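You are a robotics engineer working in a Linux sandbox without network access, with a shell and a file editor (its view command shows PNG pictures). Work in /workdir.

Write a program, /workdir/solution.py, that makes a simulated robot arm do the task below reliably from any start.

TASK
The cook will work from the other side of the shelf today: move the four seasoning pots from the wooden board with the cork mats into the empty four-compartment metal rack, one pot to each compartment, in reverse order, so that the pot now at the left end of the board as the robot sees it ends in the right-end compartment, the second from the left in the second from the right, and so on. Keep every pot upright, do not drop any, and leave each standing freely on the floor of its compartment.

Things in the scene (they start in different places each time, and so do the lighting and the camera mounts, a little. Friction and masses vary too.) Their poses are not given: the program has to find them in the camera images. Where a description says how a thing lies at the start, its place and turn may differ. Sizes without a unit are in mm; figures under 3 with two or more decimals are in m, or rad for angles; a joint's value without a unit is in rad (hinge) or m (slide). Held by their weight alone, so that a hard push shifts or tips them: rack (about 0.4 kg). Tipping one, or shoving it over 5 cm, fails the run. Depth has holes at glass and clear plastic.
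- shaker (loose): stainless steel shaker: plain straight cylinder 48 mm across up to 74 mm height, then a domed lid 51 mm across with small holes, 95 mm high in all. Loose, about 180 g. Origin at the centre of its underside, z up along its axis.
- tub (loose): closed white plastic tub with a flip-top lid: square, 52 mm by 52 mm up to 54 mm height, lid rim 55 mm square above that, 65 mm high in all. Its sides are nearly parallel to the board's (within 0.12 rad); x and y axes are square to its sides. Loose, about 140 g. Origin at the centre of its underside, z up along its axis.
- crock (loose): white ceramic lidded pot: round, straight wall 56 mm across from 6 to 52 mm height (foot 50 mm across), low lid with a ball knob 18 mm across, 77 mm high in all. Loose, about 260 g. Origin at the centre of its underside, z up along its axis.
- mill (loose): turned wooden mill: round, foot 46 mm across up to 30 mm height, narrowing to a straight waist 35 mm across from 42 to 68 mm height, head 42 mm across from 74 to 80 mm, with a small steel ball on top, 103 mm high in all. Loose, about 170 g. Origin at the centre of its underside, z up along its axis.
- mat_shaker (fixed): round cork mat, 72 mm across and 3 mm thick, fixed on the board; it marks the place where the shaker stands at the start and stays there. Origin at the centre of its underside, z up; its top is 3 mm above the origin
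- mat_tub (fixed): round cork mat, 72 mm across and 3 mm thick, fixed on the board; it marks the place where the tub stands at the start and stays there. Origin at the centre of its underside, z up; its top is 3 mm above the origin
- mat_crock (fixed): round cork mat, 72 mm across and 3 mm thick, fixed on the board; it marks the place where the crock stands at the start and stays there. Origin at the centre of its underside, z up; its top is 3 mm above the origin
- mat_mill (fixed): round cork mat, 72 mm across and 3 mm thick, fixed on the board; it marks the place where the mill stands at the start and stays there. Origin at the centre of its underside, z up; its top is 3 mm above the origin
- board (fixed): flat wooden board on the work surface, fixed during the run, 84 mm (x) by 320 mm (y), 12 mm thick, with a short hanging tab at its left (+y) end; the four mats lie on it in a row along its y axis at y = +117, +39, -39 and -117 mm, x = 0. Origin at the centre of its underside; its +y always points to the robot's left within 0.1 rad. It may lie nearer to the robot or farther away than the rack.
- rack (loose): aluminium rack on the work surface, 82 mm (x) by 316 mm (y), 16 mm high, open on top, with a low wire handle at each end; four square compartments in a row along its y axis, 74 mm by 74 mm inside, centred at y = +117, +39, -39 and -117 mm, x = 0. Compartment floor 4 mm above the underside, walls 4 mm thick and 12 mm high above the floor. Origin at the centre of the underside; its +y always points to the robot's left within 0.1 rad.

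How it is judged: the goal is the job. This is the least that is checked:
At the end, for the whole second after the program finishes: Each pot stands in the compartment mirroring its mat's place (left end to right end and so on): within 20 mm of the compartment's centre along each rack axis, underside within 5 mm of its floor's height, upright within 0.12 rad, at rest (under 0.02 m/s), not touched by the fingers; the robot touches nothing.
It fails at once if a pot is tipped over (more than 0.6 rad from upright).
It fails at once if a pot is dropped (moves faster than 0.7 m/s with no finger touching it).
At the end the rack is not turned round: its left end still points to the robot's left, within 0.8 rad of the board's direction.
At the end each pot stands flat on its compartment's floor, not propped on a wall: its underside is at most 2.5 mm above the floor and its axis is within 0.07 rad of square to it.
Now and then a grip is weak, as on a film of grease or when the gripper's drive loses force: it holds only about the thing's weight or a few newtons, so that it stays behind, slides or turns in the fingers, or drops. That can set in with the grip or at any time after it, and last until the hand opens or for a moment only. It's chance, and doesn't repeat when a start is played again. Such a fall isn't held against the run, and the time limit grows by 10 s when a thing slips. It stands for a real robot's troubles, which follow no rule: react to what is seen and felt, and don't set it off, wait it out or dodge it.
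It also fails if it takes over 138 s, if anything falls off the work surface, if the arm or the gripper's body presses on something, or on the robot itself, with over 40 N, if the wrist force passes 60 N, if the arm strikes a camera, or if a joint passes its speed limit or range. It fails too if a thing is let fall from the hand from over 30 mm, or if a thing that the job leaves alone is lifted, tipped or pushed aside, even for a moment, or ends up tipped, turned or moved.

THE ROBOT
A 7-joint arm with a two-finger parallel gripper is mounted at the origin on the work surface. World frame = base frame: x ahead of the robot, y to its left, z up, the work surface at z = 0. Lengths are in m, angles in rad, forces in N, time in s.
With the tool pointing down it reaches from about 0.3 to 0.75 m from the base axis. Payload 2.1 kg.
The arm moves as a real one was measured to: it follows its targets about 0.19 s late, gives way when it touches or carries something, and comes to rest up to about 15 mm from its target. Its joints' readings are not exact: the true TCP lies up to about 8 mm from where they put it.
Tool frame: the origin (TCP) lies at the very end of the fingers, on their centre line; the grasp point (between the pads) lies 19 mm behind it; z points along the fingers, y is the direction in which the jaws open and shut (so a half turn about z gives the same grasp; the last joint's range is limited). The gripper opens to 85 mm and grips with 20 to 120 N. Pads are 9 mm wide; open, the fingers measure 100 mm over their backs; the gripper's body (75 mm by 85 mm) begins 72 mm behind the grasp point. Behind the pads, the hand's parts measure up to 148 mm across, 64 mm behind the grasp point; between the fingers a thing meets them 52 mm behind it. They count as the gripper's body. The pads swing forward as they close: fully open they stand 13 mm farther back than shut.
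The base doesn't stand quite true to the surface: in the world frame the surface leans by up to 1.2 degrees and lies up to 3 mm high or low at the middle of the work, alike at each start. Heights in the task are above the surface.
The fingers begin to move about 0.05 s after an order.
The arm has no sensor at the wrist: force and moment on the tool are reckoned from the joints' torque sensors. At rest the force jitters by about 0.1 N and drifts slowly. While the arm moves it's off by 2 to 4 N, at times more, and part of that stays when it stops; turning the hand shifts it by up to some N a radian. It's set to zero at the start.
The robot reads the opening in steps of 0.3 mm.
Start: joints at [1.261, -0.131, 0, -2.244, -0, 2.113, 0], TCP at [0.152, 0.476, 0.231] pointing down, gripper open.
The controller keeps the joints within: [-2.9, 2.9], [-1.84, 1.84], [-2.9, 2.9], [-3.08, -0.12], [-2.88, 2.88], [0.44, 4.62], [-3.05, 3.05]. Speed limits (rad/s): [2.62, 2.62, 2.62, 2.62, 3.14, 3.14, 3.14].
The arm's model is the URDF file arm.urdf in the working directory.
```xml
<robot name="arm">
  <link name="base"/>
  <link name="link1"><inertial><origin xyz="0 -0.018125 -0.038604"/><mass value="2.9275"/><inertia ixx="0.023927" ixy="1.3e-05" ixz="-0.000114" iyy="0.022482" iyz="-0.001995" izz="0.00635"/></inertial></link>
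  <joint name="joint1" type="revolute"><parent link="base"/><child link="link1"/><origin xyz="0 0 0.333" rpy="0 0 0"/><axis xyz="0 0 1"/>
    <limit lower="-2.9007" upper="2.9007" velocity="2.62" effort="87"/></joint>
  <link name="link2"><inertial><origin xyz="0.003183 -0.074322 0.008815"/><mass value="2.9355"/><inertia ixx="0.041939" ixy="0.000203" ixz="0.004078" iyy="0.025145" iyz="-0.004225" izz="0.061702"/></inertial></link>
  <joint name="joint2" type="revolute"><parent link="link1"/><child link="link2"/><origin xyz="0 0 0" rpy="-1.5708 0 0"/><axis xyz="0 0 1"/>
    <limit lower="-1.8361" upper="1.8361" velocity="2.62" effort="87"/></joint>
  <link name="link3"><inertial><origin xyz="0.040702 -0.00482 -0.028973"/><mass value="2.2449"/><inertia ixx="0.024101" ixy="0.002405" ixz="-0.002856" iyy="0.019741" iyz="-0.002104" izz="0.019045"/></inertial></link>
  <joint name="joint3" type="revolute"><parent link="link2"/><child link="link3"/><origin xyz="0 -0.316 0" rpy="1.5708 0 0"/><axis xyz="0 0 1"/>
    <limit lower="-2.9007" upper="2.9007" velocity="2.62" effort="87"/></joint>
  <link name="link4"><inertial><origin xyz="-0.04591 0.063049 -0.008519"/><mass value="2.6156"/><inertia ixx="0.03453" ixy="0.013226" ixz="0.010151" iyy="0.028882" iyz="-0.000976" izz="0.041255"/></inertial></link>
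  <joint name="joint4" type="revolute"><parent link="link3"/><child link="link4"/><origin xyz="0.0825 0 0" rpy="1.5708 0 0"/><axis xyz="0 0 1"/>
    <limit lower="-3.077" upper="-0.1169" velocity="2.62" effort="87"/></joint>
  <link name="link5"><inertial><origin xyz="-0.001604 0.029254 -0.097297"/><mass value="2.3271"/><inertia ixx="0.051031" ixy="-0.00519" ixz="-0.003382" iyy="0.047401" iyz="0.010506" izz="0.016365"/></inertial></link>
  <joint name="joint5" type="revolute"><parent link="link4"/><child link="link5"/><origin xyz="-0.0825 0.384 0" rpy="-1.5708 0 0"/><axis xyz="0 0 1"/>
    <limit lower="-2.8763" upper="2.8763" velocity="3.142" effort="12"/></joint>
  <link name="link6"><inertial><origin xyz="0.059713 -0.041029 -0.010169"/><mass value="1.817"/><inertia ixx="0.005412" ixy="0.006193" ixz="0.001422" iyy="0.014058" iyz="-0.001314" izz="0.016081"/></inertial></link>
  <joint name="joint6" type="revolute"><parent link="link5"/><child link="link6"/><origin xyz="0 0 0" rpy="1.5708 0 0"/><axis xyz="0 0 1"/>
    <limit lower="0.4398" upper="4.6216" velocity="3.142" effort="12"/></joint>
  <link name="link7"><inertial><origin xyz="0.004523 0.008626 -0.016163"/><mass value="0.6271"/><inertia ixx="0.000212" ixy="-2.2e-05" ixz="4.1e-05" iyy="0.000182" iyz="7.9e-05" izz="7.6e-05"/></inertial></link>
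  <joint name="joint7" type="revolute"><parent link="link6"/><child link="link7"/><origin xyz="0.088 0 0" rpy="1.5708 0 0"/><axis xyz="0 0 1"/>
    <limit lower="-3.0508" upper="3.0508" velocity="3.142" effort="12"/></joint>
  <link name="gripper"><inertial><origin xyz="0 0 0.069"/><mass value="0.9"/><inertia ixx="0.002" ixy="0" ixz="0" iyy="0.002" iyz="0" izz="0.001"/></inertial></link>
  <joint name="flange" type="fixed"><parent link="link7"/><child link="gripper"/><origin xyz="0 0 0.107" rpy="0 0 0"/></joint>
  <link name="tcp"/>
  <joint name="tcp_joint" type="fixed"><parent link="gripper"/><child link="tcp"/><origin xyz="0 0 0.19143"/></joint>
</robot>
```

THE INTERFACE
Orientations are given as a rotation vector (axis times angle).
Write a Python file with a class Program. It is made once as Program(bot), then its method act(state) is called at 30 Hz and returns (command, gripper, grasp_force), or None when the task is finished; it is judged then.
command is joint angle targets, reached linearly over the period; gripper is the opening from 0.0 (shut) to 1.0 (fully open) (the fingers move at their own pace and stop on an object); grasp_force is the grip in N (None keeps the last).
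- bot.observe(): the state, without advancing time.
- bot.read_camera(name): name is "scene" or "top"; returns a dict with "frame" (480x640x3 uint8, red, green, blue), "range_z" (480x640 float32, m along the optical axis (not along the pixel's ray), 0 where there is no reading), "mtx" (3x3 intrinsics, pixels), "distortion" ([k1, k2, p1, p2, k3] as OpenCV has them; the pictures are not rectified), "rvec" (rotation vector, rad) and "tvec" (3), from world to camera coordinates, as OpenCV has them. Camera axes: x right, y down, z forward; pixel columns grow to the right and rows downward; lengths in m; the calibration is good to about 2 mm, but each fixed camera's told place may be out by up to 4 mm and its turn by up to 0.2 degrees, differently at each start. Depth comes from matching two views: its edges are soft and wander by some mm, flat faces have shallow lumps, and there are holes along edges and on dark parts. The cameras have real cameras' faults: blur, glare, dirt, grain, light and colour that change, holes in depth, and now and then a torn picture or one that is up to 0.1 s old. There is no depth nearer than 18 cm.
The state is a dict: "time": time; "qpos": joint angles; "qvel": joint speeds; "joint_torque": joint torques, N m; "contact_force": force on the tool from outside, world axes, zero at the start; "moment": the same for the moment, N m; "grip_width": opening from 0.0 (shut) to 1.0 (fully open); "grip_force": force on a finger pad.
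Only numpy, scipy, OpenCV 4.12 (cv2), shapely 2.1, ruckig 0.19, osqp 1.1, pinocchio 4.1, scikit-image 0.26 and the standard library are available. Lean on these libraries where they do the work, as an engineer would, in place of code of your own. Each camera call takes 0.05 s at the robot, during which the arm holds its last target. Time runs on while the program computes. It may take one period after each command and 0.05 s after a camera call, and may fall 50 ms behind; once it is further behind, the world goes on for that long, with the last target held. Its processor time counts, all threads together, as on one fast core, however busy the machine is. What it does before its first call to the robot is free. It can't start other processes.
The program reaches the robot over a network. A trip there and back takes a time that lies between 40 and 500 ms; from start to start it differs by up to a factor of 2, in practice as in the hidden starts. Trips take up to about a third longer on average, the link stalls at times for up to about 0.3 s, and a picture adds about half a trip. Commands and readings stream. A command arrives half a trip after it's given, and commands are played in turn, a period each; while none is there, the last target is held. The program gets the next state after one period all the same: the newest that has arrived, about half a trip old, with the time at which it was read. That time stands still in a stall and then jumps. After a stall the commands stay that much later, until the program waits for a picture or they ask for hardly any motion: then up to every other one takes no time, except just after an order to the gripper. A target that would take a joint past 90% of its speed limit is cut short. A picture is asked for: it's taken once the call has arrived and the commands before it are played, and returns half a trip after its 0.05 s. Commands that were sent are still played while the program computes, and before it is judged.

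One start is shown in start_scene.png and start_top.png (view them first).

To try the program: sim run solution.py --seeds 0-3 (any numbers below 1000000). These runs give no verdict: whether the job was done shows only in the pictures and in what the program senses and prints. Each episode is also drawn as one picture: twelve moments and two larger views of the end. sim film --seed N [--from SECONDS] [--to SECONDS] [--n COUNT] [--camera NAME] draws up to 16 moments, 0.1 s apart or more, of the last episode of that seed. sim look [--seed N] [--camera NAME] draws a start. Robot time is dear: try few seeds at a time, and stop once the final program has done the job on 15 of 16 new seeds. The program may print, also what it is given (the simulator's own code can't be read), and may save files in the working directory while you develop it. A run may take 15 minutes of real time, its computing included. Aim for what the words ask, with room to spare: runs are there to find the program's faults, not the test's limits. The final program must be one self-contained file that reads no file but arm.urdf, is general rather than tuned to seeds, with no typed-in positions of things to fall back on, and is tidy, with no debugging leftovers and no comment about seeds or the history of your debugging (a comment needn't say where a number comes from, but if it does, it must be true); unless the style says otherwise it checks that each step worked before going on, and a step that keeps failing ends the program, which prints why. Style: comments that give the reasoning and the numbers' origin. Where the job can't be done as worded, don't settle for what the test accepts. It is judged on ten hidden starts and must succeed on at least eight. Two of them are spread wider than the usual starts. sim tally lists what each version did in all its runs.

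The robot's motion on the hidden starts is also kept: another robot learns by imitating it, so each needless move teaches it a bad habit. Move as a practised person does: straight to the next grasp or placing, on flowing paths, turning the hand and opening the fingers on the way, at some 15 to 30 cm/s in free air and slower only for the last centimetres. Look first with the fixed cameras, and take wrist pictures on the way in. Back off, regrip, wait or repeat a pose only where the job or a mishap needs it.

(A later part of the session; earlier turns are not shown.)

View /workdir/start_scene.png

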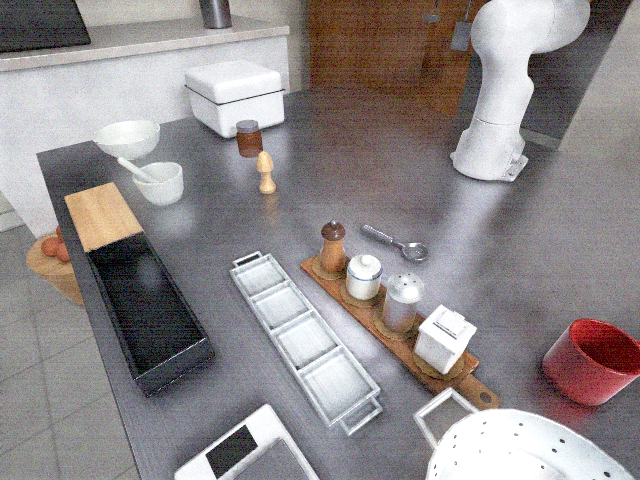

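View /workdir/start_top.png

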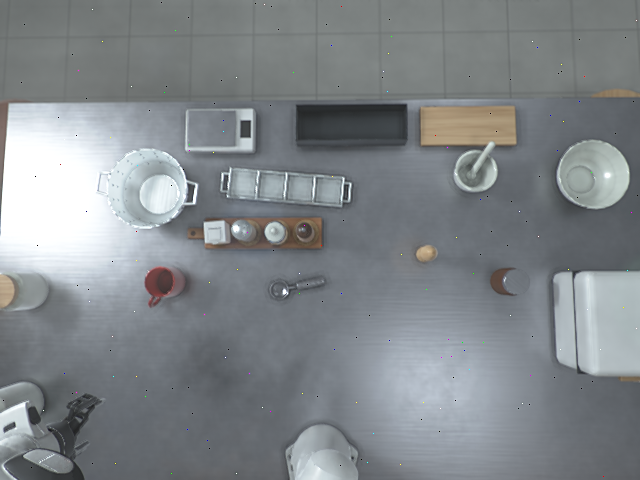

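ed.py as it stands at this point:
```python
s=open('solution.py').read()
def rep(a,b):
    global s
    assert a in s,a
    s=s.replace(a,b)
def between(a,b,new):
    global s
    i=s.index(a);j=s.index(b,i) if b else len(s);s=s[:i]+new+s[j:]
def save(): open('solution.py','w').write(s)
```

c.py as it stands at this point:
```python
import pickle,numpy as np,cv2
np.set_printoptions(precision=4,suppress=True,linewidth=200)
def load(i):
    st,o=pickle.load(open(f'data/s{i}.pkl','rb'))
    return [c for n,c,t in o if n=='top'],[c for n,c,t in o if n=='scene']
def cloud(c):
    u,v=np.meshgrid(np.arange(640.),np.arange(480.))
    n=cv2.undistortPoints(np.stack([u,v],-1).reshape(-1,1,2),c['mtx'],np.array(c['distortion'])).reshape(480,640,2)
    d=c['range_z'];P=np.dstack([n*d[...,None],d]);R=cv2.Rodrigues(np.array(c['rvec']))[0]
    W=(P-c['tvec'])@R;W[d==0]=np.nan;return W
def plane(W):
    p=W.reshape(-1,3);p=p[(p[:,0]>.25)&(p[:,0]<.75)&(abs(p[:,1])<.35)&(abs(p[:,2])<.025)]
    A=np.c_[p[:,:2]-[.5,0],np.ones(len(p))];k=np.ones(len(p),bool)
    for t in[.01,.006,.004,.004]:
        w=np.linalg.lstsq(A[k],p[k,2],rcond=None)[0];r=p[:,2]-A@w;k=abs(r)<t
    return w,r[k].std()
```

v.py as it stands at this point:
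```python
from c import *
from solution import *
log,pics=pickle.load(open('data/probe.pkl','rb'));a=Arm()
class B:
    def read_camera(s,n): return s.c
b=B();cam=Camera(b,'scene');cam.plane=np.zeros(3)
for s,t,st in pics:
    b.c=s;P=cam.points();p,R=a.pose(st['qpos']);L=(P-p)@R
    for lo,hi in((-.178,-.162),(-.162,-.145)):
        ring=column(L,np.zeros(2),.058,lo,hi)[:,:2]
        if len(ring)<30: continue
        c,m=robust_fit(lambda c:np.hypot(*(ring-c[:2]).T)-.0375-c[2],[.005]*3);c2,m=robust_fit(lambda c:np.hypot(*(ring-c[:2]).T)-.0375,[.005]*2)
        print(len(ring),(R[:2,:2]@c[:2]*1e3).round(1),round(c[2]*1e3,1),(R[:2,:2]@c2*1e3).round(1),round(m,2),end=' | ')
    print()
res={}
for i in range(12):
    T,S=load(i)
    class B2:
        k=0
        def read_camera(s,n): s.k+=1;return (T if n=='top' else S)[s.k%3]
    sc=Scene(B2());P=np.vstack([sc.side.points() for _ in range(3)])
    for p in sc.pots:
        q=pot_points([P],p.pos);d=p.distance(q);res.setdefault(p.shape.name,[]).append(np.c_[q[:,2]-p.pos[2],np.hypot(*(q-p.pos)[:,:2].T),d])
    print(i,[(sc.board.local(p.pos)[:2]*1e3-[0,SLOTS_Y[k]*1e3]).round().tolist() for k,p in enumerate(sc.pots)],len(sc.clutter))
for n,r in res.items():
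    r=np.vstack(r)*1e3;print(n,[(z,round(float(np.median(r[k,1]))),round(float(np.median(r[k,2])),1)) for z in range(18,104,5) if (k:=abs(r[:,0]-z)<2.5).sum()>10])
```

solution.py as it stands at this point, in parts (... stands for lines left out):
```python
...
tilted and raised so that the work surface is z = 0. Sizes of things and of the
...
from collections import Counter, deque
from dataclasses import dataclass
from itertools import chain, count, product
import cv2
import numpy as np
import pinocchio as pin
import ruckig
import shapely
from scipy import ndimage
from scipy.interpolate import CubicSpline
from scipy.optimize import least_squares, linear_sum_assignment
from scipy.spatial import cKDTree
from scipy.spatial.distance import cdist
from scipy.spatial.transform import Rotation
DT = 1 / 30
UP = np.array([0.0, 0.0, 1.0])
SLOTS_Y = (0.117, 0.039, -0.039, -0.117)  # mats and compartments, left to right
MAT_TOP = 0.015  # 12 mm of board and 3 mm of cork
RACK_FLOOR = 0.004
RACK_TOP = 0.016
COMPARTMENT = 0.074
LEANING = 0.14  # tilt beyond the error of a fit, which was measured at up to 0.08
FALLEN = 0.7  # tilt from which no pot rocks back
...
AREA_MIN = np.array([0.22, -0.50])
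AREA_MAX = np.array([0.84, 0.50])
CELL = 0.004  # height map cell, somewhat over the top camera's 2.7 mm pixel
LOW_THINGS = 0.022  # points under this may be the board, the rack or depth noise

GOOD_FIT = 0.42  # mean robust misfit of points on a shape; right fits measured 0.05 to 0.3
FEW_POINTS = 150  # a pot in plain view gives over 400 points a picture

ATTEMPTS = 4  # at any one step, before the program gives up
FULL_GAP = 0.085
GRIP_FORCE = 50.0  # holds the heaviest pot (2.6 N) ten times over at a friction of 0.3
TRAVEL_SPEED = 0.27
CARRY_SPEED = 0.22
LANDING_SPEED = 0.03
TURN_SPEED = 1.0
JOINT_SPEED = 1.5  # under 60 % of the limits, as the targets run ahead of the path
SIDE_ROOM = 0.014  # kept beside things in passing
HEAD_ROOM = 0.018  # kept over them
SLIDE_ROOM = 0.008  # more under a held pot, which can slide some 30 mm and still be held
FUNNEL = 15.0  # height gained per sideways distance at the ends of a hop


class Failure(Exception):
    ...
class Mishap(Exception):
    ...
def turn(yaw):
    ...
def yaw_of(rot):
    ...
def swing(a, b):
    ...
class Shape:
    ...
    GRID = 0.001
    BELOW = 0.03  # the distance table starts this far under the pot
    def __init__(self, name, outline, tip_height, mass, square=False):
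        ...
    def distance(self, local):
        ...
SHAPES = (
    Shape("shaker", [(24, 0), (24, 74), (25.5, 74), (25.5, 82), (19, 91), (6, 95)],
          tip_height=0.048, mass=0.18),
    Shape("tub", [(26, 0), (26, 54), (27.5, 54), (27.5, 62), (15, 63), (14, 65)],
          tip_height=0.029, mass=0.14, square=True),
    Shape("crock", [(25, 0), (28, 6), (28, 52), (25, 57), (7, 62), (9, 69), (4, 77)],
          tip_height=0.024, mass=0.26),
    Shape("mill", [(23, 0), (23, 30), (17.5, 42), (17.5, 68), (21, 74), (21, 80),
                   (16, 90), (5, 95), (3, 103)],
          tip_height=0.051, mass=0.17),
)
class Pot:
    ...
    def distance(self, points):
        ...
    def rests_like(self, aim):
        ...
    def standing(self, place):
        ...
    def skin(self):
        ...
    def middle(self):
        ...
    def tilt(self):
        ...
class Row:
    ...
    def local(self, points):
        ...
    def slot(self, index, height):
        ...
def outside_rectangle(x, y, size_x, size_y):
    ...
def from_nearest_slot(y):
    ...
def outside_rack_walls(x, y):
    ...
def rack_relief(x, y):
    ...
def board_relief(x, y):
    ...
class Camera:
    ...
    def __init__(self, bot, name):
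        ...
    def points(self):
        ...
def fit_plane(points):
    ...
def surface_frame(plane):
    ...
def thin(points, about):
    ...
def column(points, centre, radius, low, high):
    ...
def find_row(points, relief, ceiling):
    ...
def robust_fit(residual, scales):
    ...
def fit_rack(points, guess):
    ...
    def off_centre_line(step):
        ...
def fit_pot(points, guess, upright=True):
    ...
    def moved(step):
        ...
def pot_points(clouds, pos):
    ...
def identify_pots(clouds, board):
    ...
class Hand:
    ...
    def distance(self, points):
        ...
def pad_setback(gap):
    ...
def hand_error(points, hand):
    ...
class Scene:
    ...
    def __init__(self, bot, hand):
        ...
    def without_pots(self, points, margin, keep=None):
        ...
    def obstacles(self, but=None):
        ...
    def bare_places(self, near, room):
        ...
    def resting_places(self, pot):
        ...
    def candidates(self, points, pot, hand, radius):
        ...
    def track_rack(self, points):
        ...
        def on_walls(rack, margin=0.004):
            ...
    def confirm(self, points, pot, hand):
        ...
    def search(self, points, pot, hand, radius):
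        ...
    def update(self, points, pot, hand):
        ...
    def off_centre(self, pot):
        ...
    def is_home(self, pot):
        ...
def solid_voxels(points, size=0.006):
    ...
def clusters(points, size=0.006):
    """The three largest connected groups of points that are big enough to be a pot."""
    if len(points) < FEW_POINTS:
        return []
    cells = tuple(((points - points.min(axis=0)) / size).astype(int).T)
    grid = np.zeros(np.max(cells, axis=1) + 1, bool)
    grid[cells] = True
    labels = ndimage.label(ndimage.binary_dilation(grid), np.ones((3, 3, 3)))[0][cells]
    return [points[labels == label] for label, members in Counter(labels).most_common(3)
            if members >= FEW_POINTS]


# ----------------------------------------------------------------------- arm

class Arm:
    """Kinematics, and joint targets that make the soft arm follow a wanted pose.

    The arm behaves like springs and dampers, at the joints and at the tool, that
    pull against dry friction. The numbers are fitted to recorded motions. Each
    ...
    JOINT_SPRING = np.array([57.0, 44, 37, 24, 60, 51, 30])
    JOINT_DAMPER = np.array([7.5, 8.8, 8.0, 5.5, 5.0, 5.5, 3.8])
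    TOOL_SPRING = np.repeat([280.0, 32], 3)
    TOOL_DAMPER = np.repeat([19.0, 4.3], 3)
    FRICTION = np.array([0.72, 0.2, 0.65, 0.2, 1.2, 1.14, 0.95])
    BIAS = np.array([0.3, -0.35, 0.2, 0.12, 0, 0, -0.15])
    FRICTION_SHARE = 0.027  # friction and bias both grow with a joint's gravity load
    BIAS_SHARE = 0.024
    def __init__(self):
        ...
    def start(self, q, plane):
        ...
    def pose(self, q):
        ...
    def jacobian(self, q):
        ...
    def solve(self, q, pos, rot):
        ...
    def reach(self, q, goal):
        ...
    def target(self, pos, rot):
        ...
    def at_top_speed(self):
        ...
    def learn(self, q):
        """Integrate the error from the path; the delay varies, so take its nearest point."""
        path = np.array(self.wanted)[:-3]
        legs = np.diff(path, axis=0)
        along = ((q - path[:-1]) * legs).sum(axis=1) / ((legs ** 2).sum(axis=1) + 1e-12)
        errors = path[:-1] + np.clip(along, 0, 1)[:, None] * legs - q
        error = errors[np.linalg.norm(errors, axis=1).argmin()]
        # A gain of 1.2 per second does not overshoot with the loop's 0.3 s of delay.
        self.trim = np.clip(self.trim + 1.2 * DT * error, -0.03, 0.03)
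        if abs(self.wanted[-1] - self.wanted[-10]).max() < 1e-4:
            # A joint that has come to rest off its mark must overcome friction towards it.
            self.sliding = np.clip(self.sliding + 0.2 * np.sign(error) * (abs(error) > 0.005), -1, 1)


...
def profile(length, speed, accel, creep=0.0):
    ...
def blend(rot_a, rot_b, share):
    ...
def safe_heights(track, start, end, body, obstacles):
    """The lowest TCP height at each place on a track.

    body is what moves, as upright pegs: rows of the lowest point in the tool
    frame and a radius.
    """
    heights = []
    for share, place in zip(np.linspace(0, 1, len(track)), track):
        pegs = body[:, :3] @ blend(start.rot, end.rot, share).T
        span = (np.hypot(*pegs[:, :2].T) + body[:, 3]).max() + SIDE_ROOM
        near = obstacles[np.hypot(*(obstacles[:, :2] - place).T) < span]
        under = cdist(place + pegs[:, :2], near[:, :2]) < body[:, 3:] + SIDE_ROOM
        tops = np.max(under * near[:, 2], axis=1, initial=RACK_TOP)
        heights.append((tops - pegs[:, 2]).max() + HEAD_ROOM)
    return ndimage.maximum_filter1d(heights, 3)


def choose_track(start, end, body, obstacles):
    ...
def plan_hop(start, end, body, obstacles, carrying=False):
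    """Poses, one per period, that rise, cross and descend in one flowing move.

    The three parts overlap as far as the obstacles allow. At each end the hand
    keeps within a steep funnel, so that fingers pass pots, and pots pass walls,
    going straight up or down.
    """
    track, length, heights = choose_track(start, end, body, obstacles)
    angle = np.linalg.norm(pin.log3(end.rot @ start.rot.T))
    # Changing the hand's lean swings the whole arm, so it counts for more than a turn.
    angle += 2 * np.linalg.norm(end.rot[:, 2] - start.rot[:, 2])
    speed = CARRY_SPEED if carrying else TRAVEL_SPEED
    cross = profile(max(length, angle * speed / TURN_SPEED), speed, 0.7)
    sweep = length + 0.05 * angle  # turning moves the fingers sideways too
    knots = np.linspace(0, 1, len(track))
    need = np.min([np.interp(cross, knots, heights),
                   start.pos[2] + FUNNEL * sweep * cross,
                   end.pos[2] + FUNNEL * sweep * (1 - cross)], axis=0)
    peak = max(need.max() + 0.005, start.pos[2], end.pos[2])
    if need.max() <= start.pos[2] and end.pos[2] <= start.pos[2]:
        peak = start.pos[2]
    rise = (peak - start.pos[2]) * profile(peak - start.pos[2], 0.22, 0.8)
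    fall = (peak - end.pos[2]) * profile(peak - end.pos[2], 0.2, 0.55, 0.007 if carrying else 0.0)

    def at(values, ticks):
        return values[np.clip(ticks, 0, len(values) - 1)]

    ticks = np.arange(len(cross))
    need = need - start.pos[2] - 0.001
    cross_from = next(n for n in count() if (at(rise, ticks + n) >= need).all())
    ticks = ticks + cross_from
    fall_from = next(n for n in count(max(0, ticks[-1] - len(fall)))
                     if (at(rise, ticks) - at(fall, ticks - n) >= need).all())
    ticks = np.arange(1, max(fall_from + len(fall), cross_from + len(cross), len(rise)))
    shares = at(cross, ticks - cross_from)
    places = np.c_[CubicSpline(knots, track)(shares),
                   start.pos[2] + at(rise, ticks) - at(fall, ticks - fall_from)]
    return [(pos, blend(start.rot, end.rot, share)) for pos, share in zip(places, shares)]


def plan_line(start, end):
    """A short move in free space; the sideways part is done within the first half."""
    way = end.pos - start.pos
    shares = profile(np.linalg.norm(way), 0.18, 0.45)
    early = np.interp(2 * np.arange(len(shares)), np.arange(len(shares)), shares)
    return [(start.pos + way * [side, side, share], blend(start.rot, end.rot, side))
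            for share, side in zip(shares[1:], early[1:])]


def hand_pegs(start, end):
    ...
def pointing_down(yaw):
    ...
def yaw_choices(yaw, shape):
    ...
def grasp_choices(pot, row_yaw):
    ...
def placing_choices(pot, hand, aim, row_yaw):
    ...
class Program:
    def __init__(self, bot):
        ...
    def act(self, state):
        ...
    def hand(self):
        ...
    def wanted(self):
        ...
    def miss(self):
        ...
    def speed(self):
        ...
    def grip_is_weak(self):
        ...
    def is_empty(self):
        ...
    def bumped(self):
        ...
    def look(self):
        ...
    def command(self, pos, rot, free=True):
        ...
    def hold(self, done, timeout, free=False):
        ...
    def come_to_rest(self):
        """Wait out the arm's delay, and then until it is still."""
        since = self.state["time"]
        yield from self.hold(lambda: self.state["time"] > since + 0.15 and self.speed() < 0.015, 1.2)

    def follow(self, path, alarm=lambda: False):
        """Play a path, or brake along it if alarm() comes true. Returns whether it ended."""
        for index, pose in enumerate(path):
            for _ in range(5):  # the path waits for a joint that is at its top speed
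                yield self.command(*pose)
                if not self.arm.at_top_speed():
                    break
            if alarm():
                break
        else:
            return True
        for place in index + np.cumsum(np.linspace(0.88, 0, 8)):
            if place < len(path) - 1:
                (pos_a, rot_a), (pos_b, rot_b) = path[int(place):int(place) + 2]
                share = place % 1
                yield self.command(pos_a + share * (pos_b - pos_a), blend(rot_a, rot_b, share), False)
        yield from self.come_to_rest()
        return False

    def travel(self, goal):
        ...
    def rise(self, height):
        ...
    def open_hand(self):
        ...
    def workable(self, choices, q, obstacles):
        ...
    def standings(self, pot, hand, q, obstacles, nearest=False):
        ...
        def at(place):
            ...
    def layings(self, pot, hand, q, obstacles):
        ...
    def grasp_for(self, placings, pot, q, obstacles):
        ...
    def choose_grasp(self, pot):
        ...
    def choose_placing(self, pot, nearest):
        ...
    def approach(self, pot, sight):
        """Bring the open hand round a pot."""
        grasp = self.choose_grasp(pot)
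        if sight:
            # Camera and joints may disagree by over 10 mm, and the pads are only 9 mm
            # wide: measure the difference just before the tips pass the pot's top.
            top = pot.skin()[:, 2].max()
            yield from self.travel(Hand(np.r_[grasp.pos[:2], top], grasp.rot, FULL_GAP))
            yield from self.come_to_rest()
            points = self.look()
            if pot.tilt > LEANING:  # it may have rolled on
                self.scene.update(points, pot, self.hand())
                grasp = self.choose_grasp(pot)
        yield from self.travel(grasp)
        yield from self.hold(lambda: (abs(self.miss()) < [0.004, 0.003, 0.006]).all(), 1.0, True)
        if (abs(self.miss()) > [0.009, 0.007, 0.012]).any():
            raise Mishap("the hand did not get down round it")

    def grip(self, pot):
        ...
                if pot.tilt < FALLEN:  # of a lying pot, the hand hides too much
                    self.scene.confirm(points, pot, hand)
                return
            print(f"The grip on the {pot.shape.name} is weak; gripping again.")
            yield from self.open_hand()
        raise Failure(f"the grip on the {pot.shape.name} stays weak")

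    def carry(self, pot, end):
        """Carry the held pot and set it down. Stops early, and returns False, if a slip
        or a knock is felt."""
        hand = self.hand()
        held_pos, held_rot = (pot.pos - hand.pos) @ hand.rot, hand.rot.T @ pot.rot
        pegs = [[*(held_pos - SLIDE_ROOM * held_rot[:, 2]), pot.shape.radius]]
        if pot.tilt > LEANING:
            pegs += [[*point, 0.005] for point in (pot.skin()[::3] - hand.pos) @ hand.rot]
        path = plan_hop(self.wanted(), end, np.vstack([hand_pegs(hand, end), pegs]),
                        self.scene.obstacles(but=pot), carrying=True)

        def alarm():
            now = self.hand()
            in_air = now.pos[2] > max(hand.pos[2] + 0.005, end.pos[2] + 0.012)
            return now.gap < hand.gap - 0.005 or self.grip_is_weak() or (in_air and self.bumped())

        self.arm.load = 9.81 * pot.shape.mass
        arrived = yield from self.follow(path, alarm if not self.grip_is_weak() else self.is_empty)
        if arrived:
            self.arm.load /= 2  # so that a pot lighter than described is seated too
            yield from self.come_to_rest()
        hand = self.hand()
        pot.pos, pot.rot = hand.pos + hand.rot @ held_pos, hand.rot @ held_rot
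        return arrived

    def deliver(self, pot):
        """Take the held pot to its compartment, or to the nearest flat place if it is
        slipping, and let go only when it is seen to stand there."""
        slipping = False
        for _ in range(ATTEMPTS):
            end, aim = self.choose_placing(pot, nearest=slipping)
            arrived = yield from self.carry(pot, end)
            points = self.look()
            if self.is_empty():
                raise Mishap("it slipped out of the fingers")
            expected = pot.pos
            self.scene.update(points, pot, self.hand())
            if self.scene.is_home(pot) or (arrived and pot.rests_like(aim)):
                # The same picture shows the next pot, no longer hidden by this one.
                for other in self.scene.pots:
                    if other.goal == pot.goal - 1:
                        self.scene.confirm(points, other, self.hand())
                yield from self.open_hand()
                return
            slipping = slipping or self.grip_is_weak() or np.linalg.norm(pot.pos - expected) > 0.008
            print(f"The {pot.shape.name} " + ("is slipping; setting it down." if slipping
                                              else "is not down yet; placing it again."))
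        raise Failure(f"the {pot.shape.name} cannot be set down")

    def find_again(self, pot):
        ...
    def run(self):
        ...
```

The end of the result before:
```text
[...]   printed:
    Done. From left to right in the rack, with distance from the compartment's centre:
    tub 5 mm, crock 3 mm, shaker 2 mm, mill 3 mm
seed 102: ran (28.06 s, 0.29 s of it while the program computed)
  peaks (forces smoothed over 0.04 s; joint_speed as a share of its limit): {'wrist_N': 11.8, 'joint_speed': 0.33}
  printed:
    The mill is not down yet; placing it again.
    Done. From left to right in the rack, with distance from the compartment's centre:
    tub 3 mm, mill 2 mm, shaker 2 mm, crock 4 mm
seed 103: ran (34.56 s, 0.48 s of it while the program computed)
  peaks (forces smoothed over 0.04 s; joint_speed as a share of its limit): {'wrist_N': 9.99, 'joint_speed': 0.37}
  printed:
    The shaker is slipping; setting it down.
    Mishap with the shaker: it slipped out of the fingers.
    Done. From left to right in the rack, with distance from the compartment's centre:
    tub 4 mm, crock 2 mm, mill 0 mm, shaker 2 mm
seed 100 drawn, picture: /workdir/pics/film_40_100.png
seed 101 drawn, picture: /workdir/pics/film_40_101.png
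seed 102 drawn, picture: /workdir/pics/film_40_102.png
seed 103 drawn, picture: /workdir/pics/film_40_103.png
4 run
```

```bash
cd /workdir; sim film --seed 103 --from 5.5 --to 10 --n 16 --camera scene; sed -n 370,560p solution.py
```

View /workdir/pics/film_40_103.png

```text
picture: /workdir/pics/part_0_103.png


def pad_setback(gap):
    """The pads swing on an arc: 13 mm back when fully open."""
    return 0.013 * (gap / FULL_GAP) ** 2


def hand_error(points, hand):
    """How far the hand is seen from where it is thought to be, across its axis.

    From 145 to 178 mm behind the TCP, depth pictures show the gripper's body as
    a plain cylinder, 75 mm across. Returns None if it is not seen well.
    """
    local = (points[points[:, 2] > 0.08] - hand.pos) @ hand.rot
    ring = thin(column(local, np.zeros(2), 0.058, -0.178, -0.145), 400)[:, :2]
    if len(ring) < 60:
        return None
    centre, misfit = robust_fit(lambda c: np.hypot(*(ring - c).T) - 0.0375, [0.005, 0.005])
    return hand.rot[:, :2] @ centre if misfit < GOOD_FIT else None


class Scene:
    """What is known about the things on the work surface."""

    def __init__(self, bot, hand):
        self.side, self.top = Camera(bot, "scene"), Camera(bot, "top")
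        side = top = np.empty((0, 3))
        for taken in range(1, 6):
            # Holes and lumps differ from picture to picture, so pool at least two.
            top = np.vstack([top, self.top.points()])
            side = np.vstack([side, self.side.points()])
            if taken < 2:
                continue
            both = np.vstack([top, side])
            self.board, board_match = find_row(both, board_relief, ceiling=0.075)
            self.rack, rack_match = find_row(both, rack_relief, ceiling=0.030)
            # True matches were measured at about 0.9 (board) and 0.6 to 0.8 (rack).
            if board_match > 0.65 and rack_match > 0.45:
                break
        else:
            raise Failure("the board and the rack are not both to be seen")

        # The scene camera is nearer and sees the pots' walls, so its fits are the
        # ones used; the top camera is brought into line with them.
        self.pots = []
        for pot in identify_pots([top, side], self.board):
            points = pot_points([side], pot.pos)
            self.pots.append(fit_pot(points, pot)[0] if len(points) >= FEW_POINTS else pot)
        self.top.shift = np.median(
            [pot.pos - fit_pot(pot_points([top], pot.pos), pot)[0].pos for pot in self.pots], axis=0)
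        self.rack = fit_rack(side, fit_rack(side, self.rack))

        rest = np.vstack([top + self.top.shift, side])
        rest = rest[rest[:, 2] > 0.007]  # over three times the noise of the bare surface
        low = rest[:, 2] < LOW_THINGS
        self.low_clutter = solid_voxels(rest[low])
        clutter = solid_voxels(self.without_pots(rest[~low], margin=0.018))
        for row in (self.board, self.rack):  # over these there are only smears of the pots' edges
            clutter = clutter[outside_rectangle(*row.local(clutter).T[:2], 0.084, 0.320) > 0.010]
        self.clutter = clutter[hand.distance(clutter) > 0.05]

    def without_pots(self, points, margin, keep=None):
        for pot in self.pots:
            if pot is not keep:
                points = points[pot.distance(points) > margin]
        return points

    def obstacles(self, but=None):
        """Points on everything higher than the board and the rack."""
        return np.vstack([self.clutter] + [pot.skin() for pot in self.pots if pot is not but])

    def bare_places(self, near, room):
        """Places within easy reach that have nothing on the surface round them, nearest first."""
        grid = np.array(list(product(np.arange(0.3, 0.73, 0.01), np.arange(-0.35, 0.35, 0.01), [0])))
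        reach = np.linalg.norm(grid, axis=1)
        things = cKDTree(np.vstack([self.low_clutter, self.clutter])[:, :2])
        grid = grid[(reach > 0.34) & (reach < 0.73) & (things.query(grid[:, :2])[0] > room)
                    & (outside_rectangle(*self.rack.local(grid).T[:2], 0.082, 0.360) > room)]
        return list(grid[np.linalg.norm(grid - near, axis=1).argsort()])

    def resting_places(self, pot):
        """Free, flat places for a pot, nearest first; its own compartment counts as nearer."""
        places = np.array([self.rack.slot(pot.goal, RACK_FLOOR)]
                          + [self.rack.slot(i, RACK_FLOOR) for i in range(4) if i != pot.goal]
                          + [self.board.slot(i, MAT_TOP) for i in range(4)]
                          + self.bare_places(pot.middle, pot.shape.radius + 0.005))
        way = np.hypot(*(places - pot.middle)[:, :2].T)
        way[0] -= 0.05
        room = cKDTree(self.obstacles(but=pot)[:, :2]).query(places[:, :2])[0]
        return [places[i] for i in way.argsort() if room[i] > pot.shape.half_width + 0.008]

    def candidates(self, points, pot, hand, radius):
        """The points near a pot that belong to nothing else that is known."""
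        points = column(points, pot.middle, radius, LOW_THINGS, max(pot.middle[2], 0.06) + 0.07)
        points = self.without_pots(points, margin=0.008, keep=pot)
        points = points[hand.distance(points) > 0.004]
        return points[cKDTree(self.clutter).query(points, distance_upper_bound=0.01)[0] > 0.01]

    def track_rack(self, points):
        """Follow the rack if it has been nudged."""
        points = points[(points[:, 2] > 0.008) & (points[:, 2] < 0.020)]
        points = points[outside_rectangle(*self.rack.local(points).T[:2], 0.15, 0.39) < 0]
        points = points[outside_rectangle(*self.board.local(points).T[:2], 0.10, 0.42) > 0]
        points = thin(self.without_pots(points, margin=0.006), 600)
        if len(points) < 200:
            return

        def on_walls(rack, margin=0.004):
            return np.mean(outside_rack_walls(*rack.local(points).T[:2]) < margin)

        old, steps = self.rack, np.linspace(-0.03, 0.03, 7)
        guess = old
        if on_walls(old) < 0.6:
            guess = max((Row(old.x + x, old.y + y, old.yaw + yaw)
                         for x, y, yaw in product(steps, steps, 6 * steps)), key=on_walls)
        seen = fit_rack(points, fit_rack(points, guess))
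        # The first fit saw the rack empty, so it stands unless this one is clearly better.
        if on_walls(seen, 0.001) > on_walls(old, 0.001) + 0.08:
            self.rack = seen

    def confirm(self, points, pot, hand):
        """Whether a pot is seen about where it is thought to be; if so, refine its pose."""
        points = thin(self.candidates(points, pot, hand, pot.shape.radius + 0.015), 400)
        if len(points) < FEW_POINTS:
            return False
        seen, misfit = fit_pot(points, pot, upright=pot.tilt < LEANING)
        # Height and lean are known better than one picture shows them, unless the
        # pot has slid or turned, in which case freeing them fits far better.
        loose, loose_misfit = fit_pot(points, seen, upright=False)
        shifted = abs(loose.middle - seen.middle)[2] > 0.0035 or abs(loose.tilt - seen.tilt) > 0.09
        if shifted and loose_misfit < 0.65 * misfit:
            seen, misfit = loose, loose_misfit
        if misfit < GOOD_FIT:
            pot.pos, pot.rot = seen.pos, seen.rot
        return misfit < GOOD_FIT

    def search(self, points, pot, hand, radius):
        """Find a pot that may have moved, leaned or fallen. Returns whether it was found."""
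        starts = [pot.rot, np.eye(3)] + [turn(yaw) @ pin.exp3(np.array([0, tilt, 0])) for tilt, yaw
                                         in product((0.5, np.pi / 2), np.arange(6) * np.pi / 3)]
        fits = []
        for cluster in clusters(self.candidates(points, pot, hand, radius)):
            middle = cluster.mean(axis=0) - 0.01 * UP  # the cameras see the upper side
            fits += [fit_pot(thin(cluster, 300),
                             Pot(pot.shape, middle - rot[:, 2] * pot.shape.height / 2, rot),
                             upright=False) for rot in starts]
        # A squat pot looks much the same on its side, so in doubt it is upright.
        seen, misfit = min(fits, key=lambda fit: fit[1] * (1 + 0.2 * min(fit[0].tilt, 1.2)),
                           default=(pot, np.inf))
        if misfit < GOOD_FIT:
            pot.pos, pot.rot = seen.pos, seen.rot
        return misfit < GOOD_FIT

    def update(self, points, pot, hand):
        """Bring a pot's pose up to date. A hidden pot is taken not to have moved."""
        if not self.confirm(points, pot, hand):
            self.search(points, pot, hand, radius=0.10)

    def off_centre(self, pot):
        return np.hypot(*(pot.pos - self.rack.slot(pot.goal, RACK_FLOOR))[:2])

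    def is_home(self, pot):
        return pot.rests_like(pot.standing(self.rack.slot(pot.goal, RACK_FLOOR)))


def solid_voxels(points, size=0.006):
    """One point per voxel, without the stray points that depth leaves in the air."""
    cells = np.round(points / size).astype(int)
    _, first, counts = np.unique(cells @ [1 << 20, 1 << 10, 1], return_index=True,
                                 return_counts=True)
    voxels = cells[first[counts >= 2]] * size
    return voxels[cKDTree(voxels).query_ball_point(voxels, 1.8 * size, return_length=True) >= 5]


def clusters(points, size=0.006):
    """The three largest connected groups of points that are big enough to be a pot."""
    if len(points) < FEW_POINTS:
        return []
    cells = tuple(((points - points.min(axis=0)) / size).astype(int).T)
    grid = np.zeros(np.max(cells, axis=1) + 1, bool)
    grid[cells] = True
    labels = ndimage.label(ndimage.binary_dilation(grid), np.ones((3, 3, 3)))[0][cells]
    return [points[labels == label] for label, members in Counter(labels).most_common(3)
            if members >= FEW_POINTS]


# ----------------------------------------------------------------------- arm

class Arm:
    """Kinematics, and joint targets that make the soft arm follow a wanted pose.
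```

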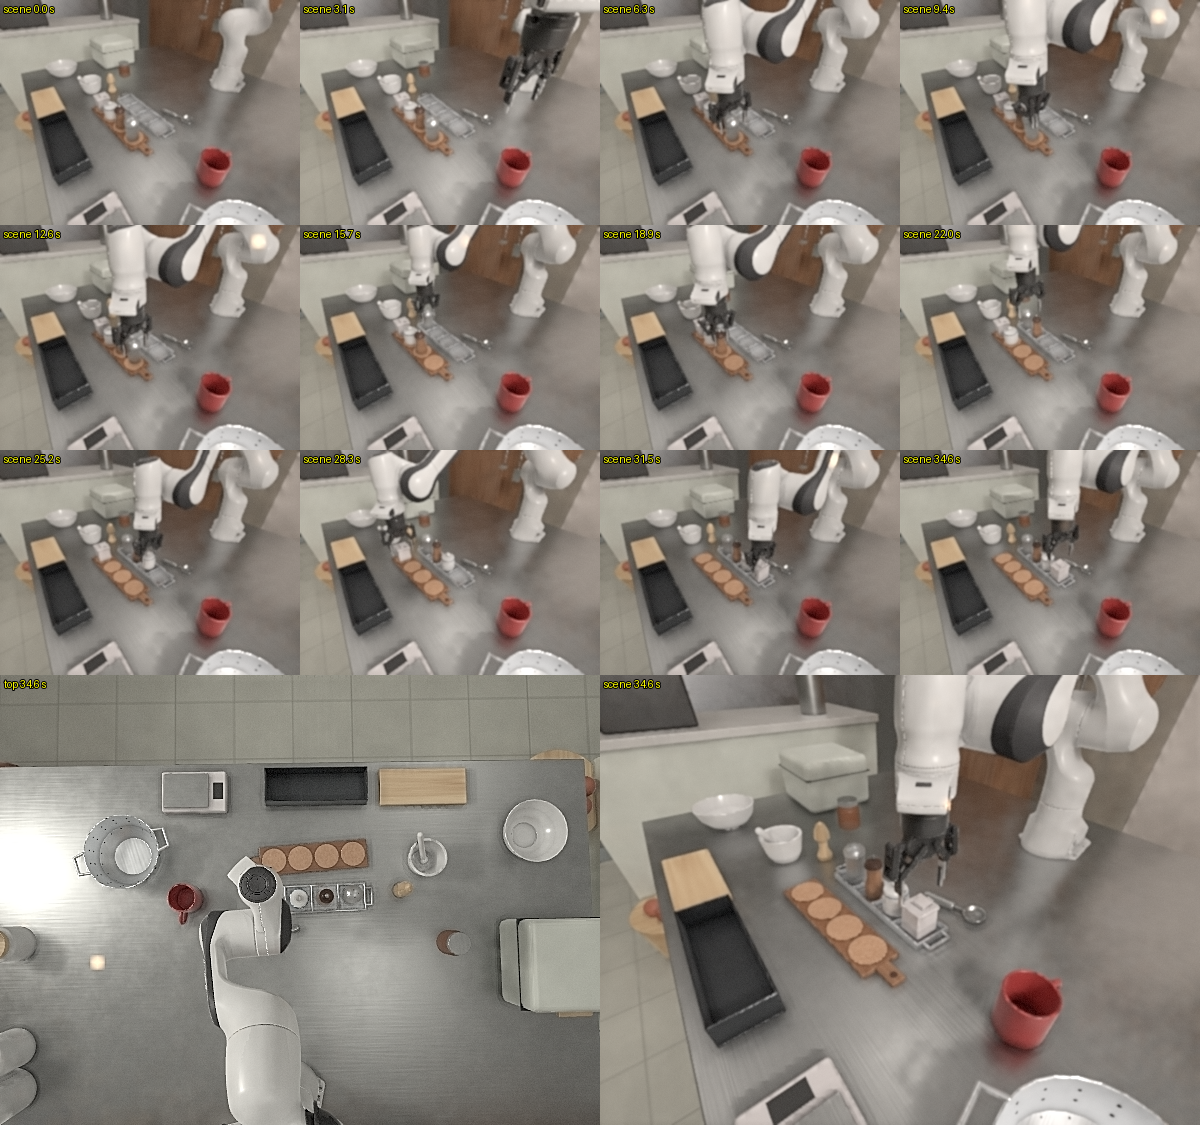

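View /workdir/pics/part_0_103.png

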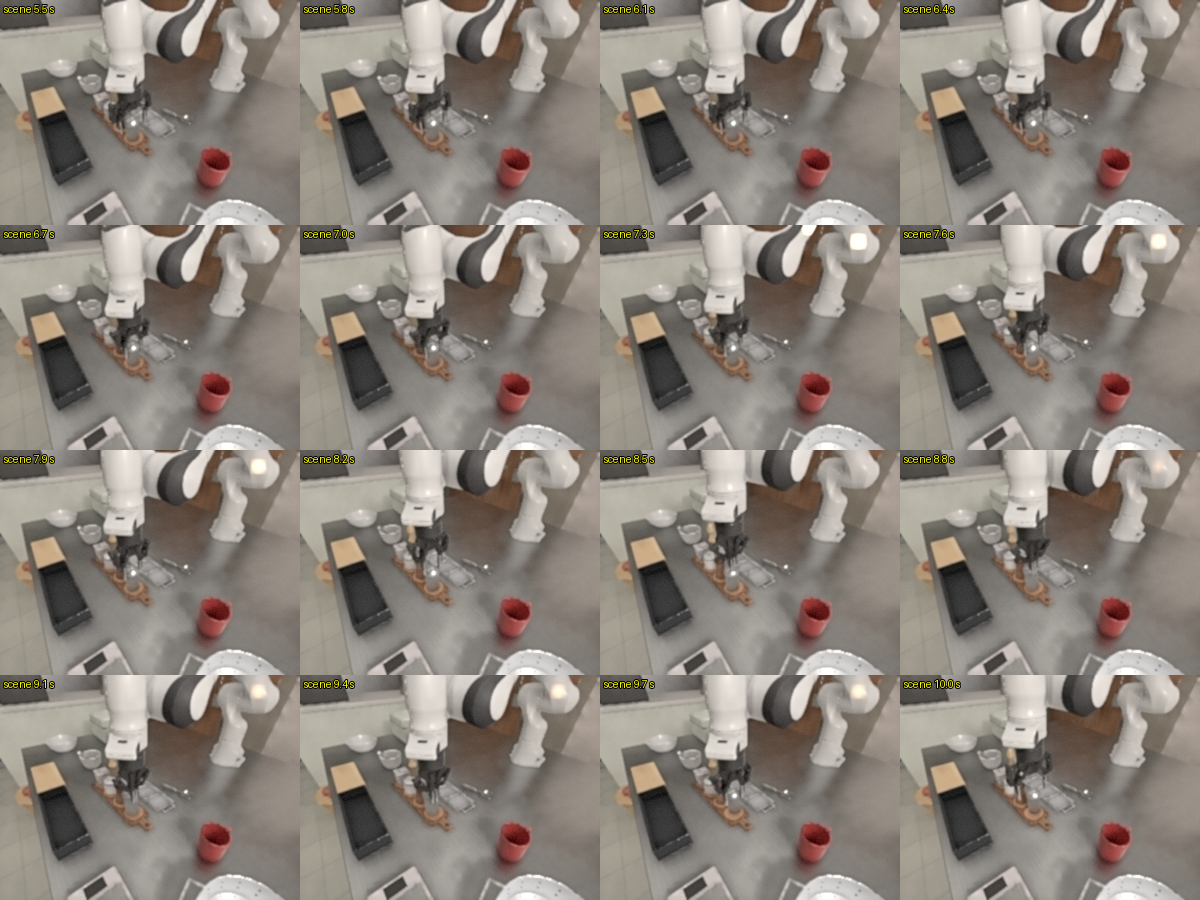

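```bash
cd /workdir; python3 - <<'E'
from ed import *
rep("    def is_home(",'''    def stands_flat(self, pot):
        """Whether a pot stands on a mat, in a compartment or on the bare surface."""
        return any(pot.rests_like(pot.standing(place)) for place in self.resting_places(pot)[:3])

    def is_home(''')
between("            if self.scene.is_home(pot) or","                # The same","""            if (self.scene.is_home(pot) or (arrived and pot.rests_like(aim))
                    or self.scene.stands_flat(pot)):
                if not self.scene.is_home(pot):
                    print(f"The {pot.shape.name} rests short of its place; taking a new grip.")
""")
between("def plan_line","    early =",'''def plan_line(start, end, carrying=False):
    """A short move up or down; the sideways part is done within the first half."""
    way = end.pos - start.pos
    shares = profile(np.linalg.norm(way), 0.18, 0.45, LANDING_WAY if carrying else 0.0)
''')
rep("0.007 if carrying","LANDING_WAY if carrying")
rep("LANDING_SPEED = 0.03\n","LANDING_SPEED = 0.03\nLANDING_WAY = 0.007  # done at that speed; covers the error in the floor's height\n")
rep("TRAVEL_SPEED = 0.27\nCARRY_SPEED = 0.22\n","TRAVEL_SPEED = 0.27  # a practised person's 15 to 30 cm/s\nCARRY_SPEED = 0.22\n")
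between("    def carry(","        def alarm",'''    def plan_carry(self, pot, end, slipping):
        """Straight down if the pot is over its place and on no wall, else in a hop."""
        hand, here = self.hand(), self.wanted()
        aside = np.hypot(*(end.pos - here.pos)[:2])
        above_walls = pot.skin()[:, 2].min() > RACK_TOP + 0.004
        if aside < (0.02 if above_walls else 0.005) and abs(end.rot - here.rot).max() < 0.2:
            return plan_line(here, end, carrying=True)
        # Lifting makes a slipping pot slide further, so it is lifted no more than it must be.
        underside = pot.pos + pot.rot[:, 2] * (SLIDE_ROOM if slipping else -SLIDE_ROOM)
        pegs = [[*(underside - hand.pos) @ hand.rot, pot.shape.radius]]
        if pot.tilt > LEANING:
            pegs += [[*point, 0.005] for point in (pot.skin()[::3] - hand.pos) @ hand.rot]
        return plan_hop(here, end, np.vstack([hand_pegs(hand, end), pegs]),
                        self.scene.obstacles(but=pot), carrying=True)

    def carry(self, pot, end, slipping):
        """Carry the held pot and set it down. Stops early, and returns False, if a slip
        or a knock is felt."""
        hand, path = self.hand(), self.plan_carry(pot, end, slipping)
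        held_pos, held_rot = (pot.pos - hand.pos) @ hand.rot, hand.rot.T @ pot.rot

''')
rep("self.carry(pot, end)","self.carry(pot, end, slipping)")
rep("""        self.top.shift = np.median(
            [pot.pos - fit_pot(pot_points([top], pot.pos), pot)[0].pos for pot in self.pots], axis=0)
""","""        shifts = [pot.pos - fit_pot(points, pot)[0].pos for pot in self.pots
                  if len(points := pot_points([top], pot.pos)) >= 50]
        self.top.shift = np.median(shifts or [np.zeros(3)], axis=0)
""")
rep("np.array(list(product(np.arange(0.3, 0.73, 0.01), np.arange(-0.35, 0.35, 0.01), [0])))","np.mgrid[0.3:0.73:0.01, -0.35:0.35:0.01, 0:1].reshape(3, -1).T")
rep("            self.sliding = np.clip(self.sliding + 0.2 * np.sign(error) * (abs(error) > 0.005), -1, 1)","            towards = np.sign(error) * (abs(error) > 0.005)\n            self.sliding = np.clip(self.sliding + 0.2 * towards, -1, 1)")
rep('''        since = self.state["time"]\n''','''        earliest = self.state["time"] + 0.15\n''');rep("> since + 0.15","> earliest")
rep("yield self.command(pos_a + share * (pos_b - pos_a), blend(rot_a, rot_b, share), False)","yield self.command(pos_a + share * (pos_b - pos_a), blend(rot_a, rot_b, share),\n                                   free=False)")
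between("    pull against dry","    \"\"\"","""    pull against dry friction. The numbers are fitted to recorded motions; joint 5
    hardly moved in them and is set much like joint 6. Each target leads the wanted
    pose by the stretch that the springs need.
""")
rep("""    return ndimage.maximum_filter1d(heights, 3)""","""    return ndimage.maximum_filter1d(heights, 3)  # also safe between the places""")
rep("        points = points[outside_rectangle(*self.rack.local(points)","        # Look some 35 mm round the rack, but not at the board, which is as high as its walls.\n        points = points[outside_rectangle(*self.rack.local(points)")
rep("        yield from self.hold(lambda: (abs(self.miss())","        # Closest along the row (y), where the narrow pads must meet the pot's middle.\n        yield from self.hold(lambda: (abs(self.miss())")
save()
E
cat > v.py <<'E'
from c import load
from solution import *
for i in range(12):
    T,S=load(i)
    class B:
        k=0
        def read_camera(s,n): s.k+=1;return (T if n=='top' else S)[s.k%3]
    b=B();c=[Camera(b,'top'),Camera(b,'scene')];P=np.vstack([x.points() for x in c+c]);print(round(find_row(P,board_relief,.075)[1],2),round(find_row(P,rack_relief,.03)[1],2),end=' | ')
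E
python3 v.py; echo; sim run solution.py --seeds 200-207
```

```text
0.93 0.78 | 0.92 0.79 | 0.93 0.78 | 0.92 0.77 | 0.91 0.8 | 0.94 0.78 | 0.93 0.81 | 0.92 0.77 | 0.93 0.76 | 0.92 0.64 | 0.93 0.76 | 0.92 0.81 | 
seed 200: ran (31.35 s, 0.31 s of it while the program computed)
  peaks (forces smoothed over 0.04 s; joint_speed as a share of its limit): {'wrist_N': 10.43, 'joint_speed': 0.45}
  printed:
    Done. From left to right in the rack, with distance from the compartment's centre:
    mill 2 mm, shaker 3 mm, tub 2 mm, crock 3 mm
seed 201: ran (31.32 s, 0.32 s of it while the program computed)
  peaks (forces smoothed over 0.04 s; joint_speed as a share of its limit): {'wrist_N': 11.86, 'joint_speed': 0.47}
  printed:
    Done. From left to right in the rack, with distance from the compartment's centre:
    mill 3 mm, crock 2 mm, shaker 3 mm, tub 3 mm
seed 202: ran (28.93 s, 0.31 s of it while the program computed)
  peaks (forces smoothed over 0.04 s; joint_speed as a share of its limit): {'wrist_N': 9.56, 'joint_speed': 0.45}
  printed:
    Done. From left to right in the rack, with distance from the compartment's centre:
    tub 0 mm, mill 3 mm, crock 2 mm, shaker 3 mm
seed 203: ran (31.99 s, 0.28 s of it while the program computed)
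  peaks (forces smoothed over 0.04 s; joint_speed as a share of its limit): {'wrist_N': 12.11, 'joint_speed': 0.41}
  printed:
    The grip on the shaker is weak; gripping again.
    Done. From left to right in the rack, with distance from the compartment's centre:
    crock 3 mm, tub 1 mm, mill 3 mm, shaker 4 mm
seed 204: ran (38.33 s, 0.23 s of it while the program computed)
  peaks (forces smoothed over 0.04 s; joint_speed as a share of its limit): {'wrist_N': 12.44, 'joint_speed': 0.47}
  printed:
    Done. From left to right in the rack, with distance from the compartment's centre:
    tub 3 mm, crock 3 mm, mill 3 mm, shaker 4 mm
seed 205: ran (28.13 s, 0.25 s of it while the program computed)
  peaks (forces smoothed over 0.04 s; joint_speed as a share of its limit): {'wrist_N': 11.51, 'joint_speed': 0.39}
  printed:
    Done. From left to right in the rack, with distance from the compartment's centre:
    mill 1 mm, tub 1 mm, shaker 1 mm, crock 5 mm
seed 206: ran (29.72 s, 0.19 s of it while the program computed)
  peaks (forces smoothed over 0.04 s; joint_speed as a share of its limit): {'wrist_N': 11.67, 'joint_speed': 0.39}
  printed:
    Done. From left to right in the rack, with distance from the compartment's centre:
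    mill 1 mm, shaker 1 mm, tub 2 mm, crock 2 mm
seed 207: ran (28.92 s, 0.24 s of it while the program computed)
  peaks (forces smoothed over 0.04 s; joint_speed as a share of its limit): {'wrist_N': 11.43, 'joint_speed': 0.44}
  printed:
    Done. From left to right in the rack, with distance from the compartment's centre:
    shaker 1 mm, mill 1 mm, crock 3 mm, tub 4 mm
seed 200 drawn, picture: /workdir/pics/film_48_200.png
seed 201 drawn, picture: /workdir/pics/film_48_201.png
seed 202 drawn, picture: /workdir/pics/film_48_202.png
seed 203 drawn, picture: /workdir/pics/film_48_203.png
seed 204 drawn, picture: /workdir/pics/film_48_204.png
seed 205 drawn, picture: /workdir/pics/film_48_205.png
seed 206 drawn, picture: /workdir/pics/film_48_206.png
seed 207 drawn, picture: /workdir/pics/film_48_207.png
8 run
```

View /workdir/pics/film_48_204.png

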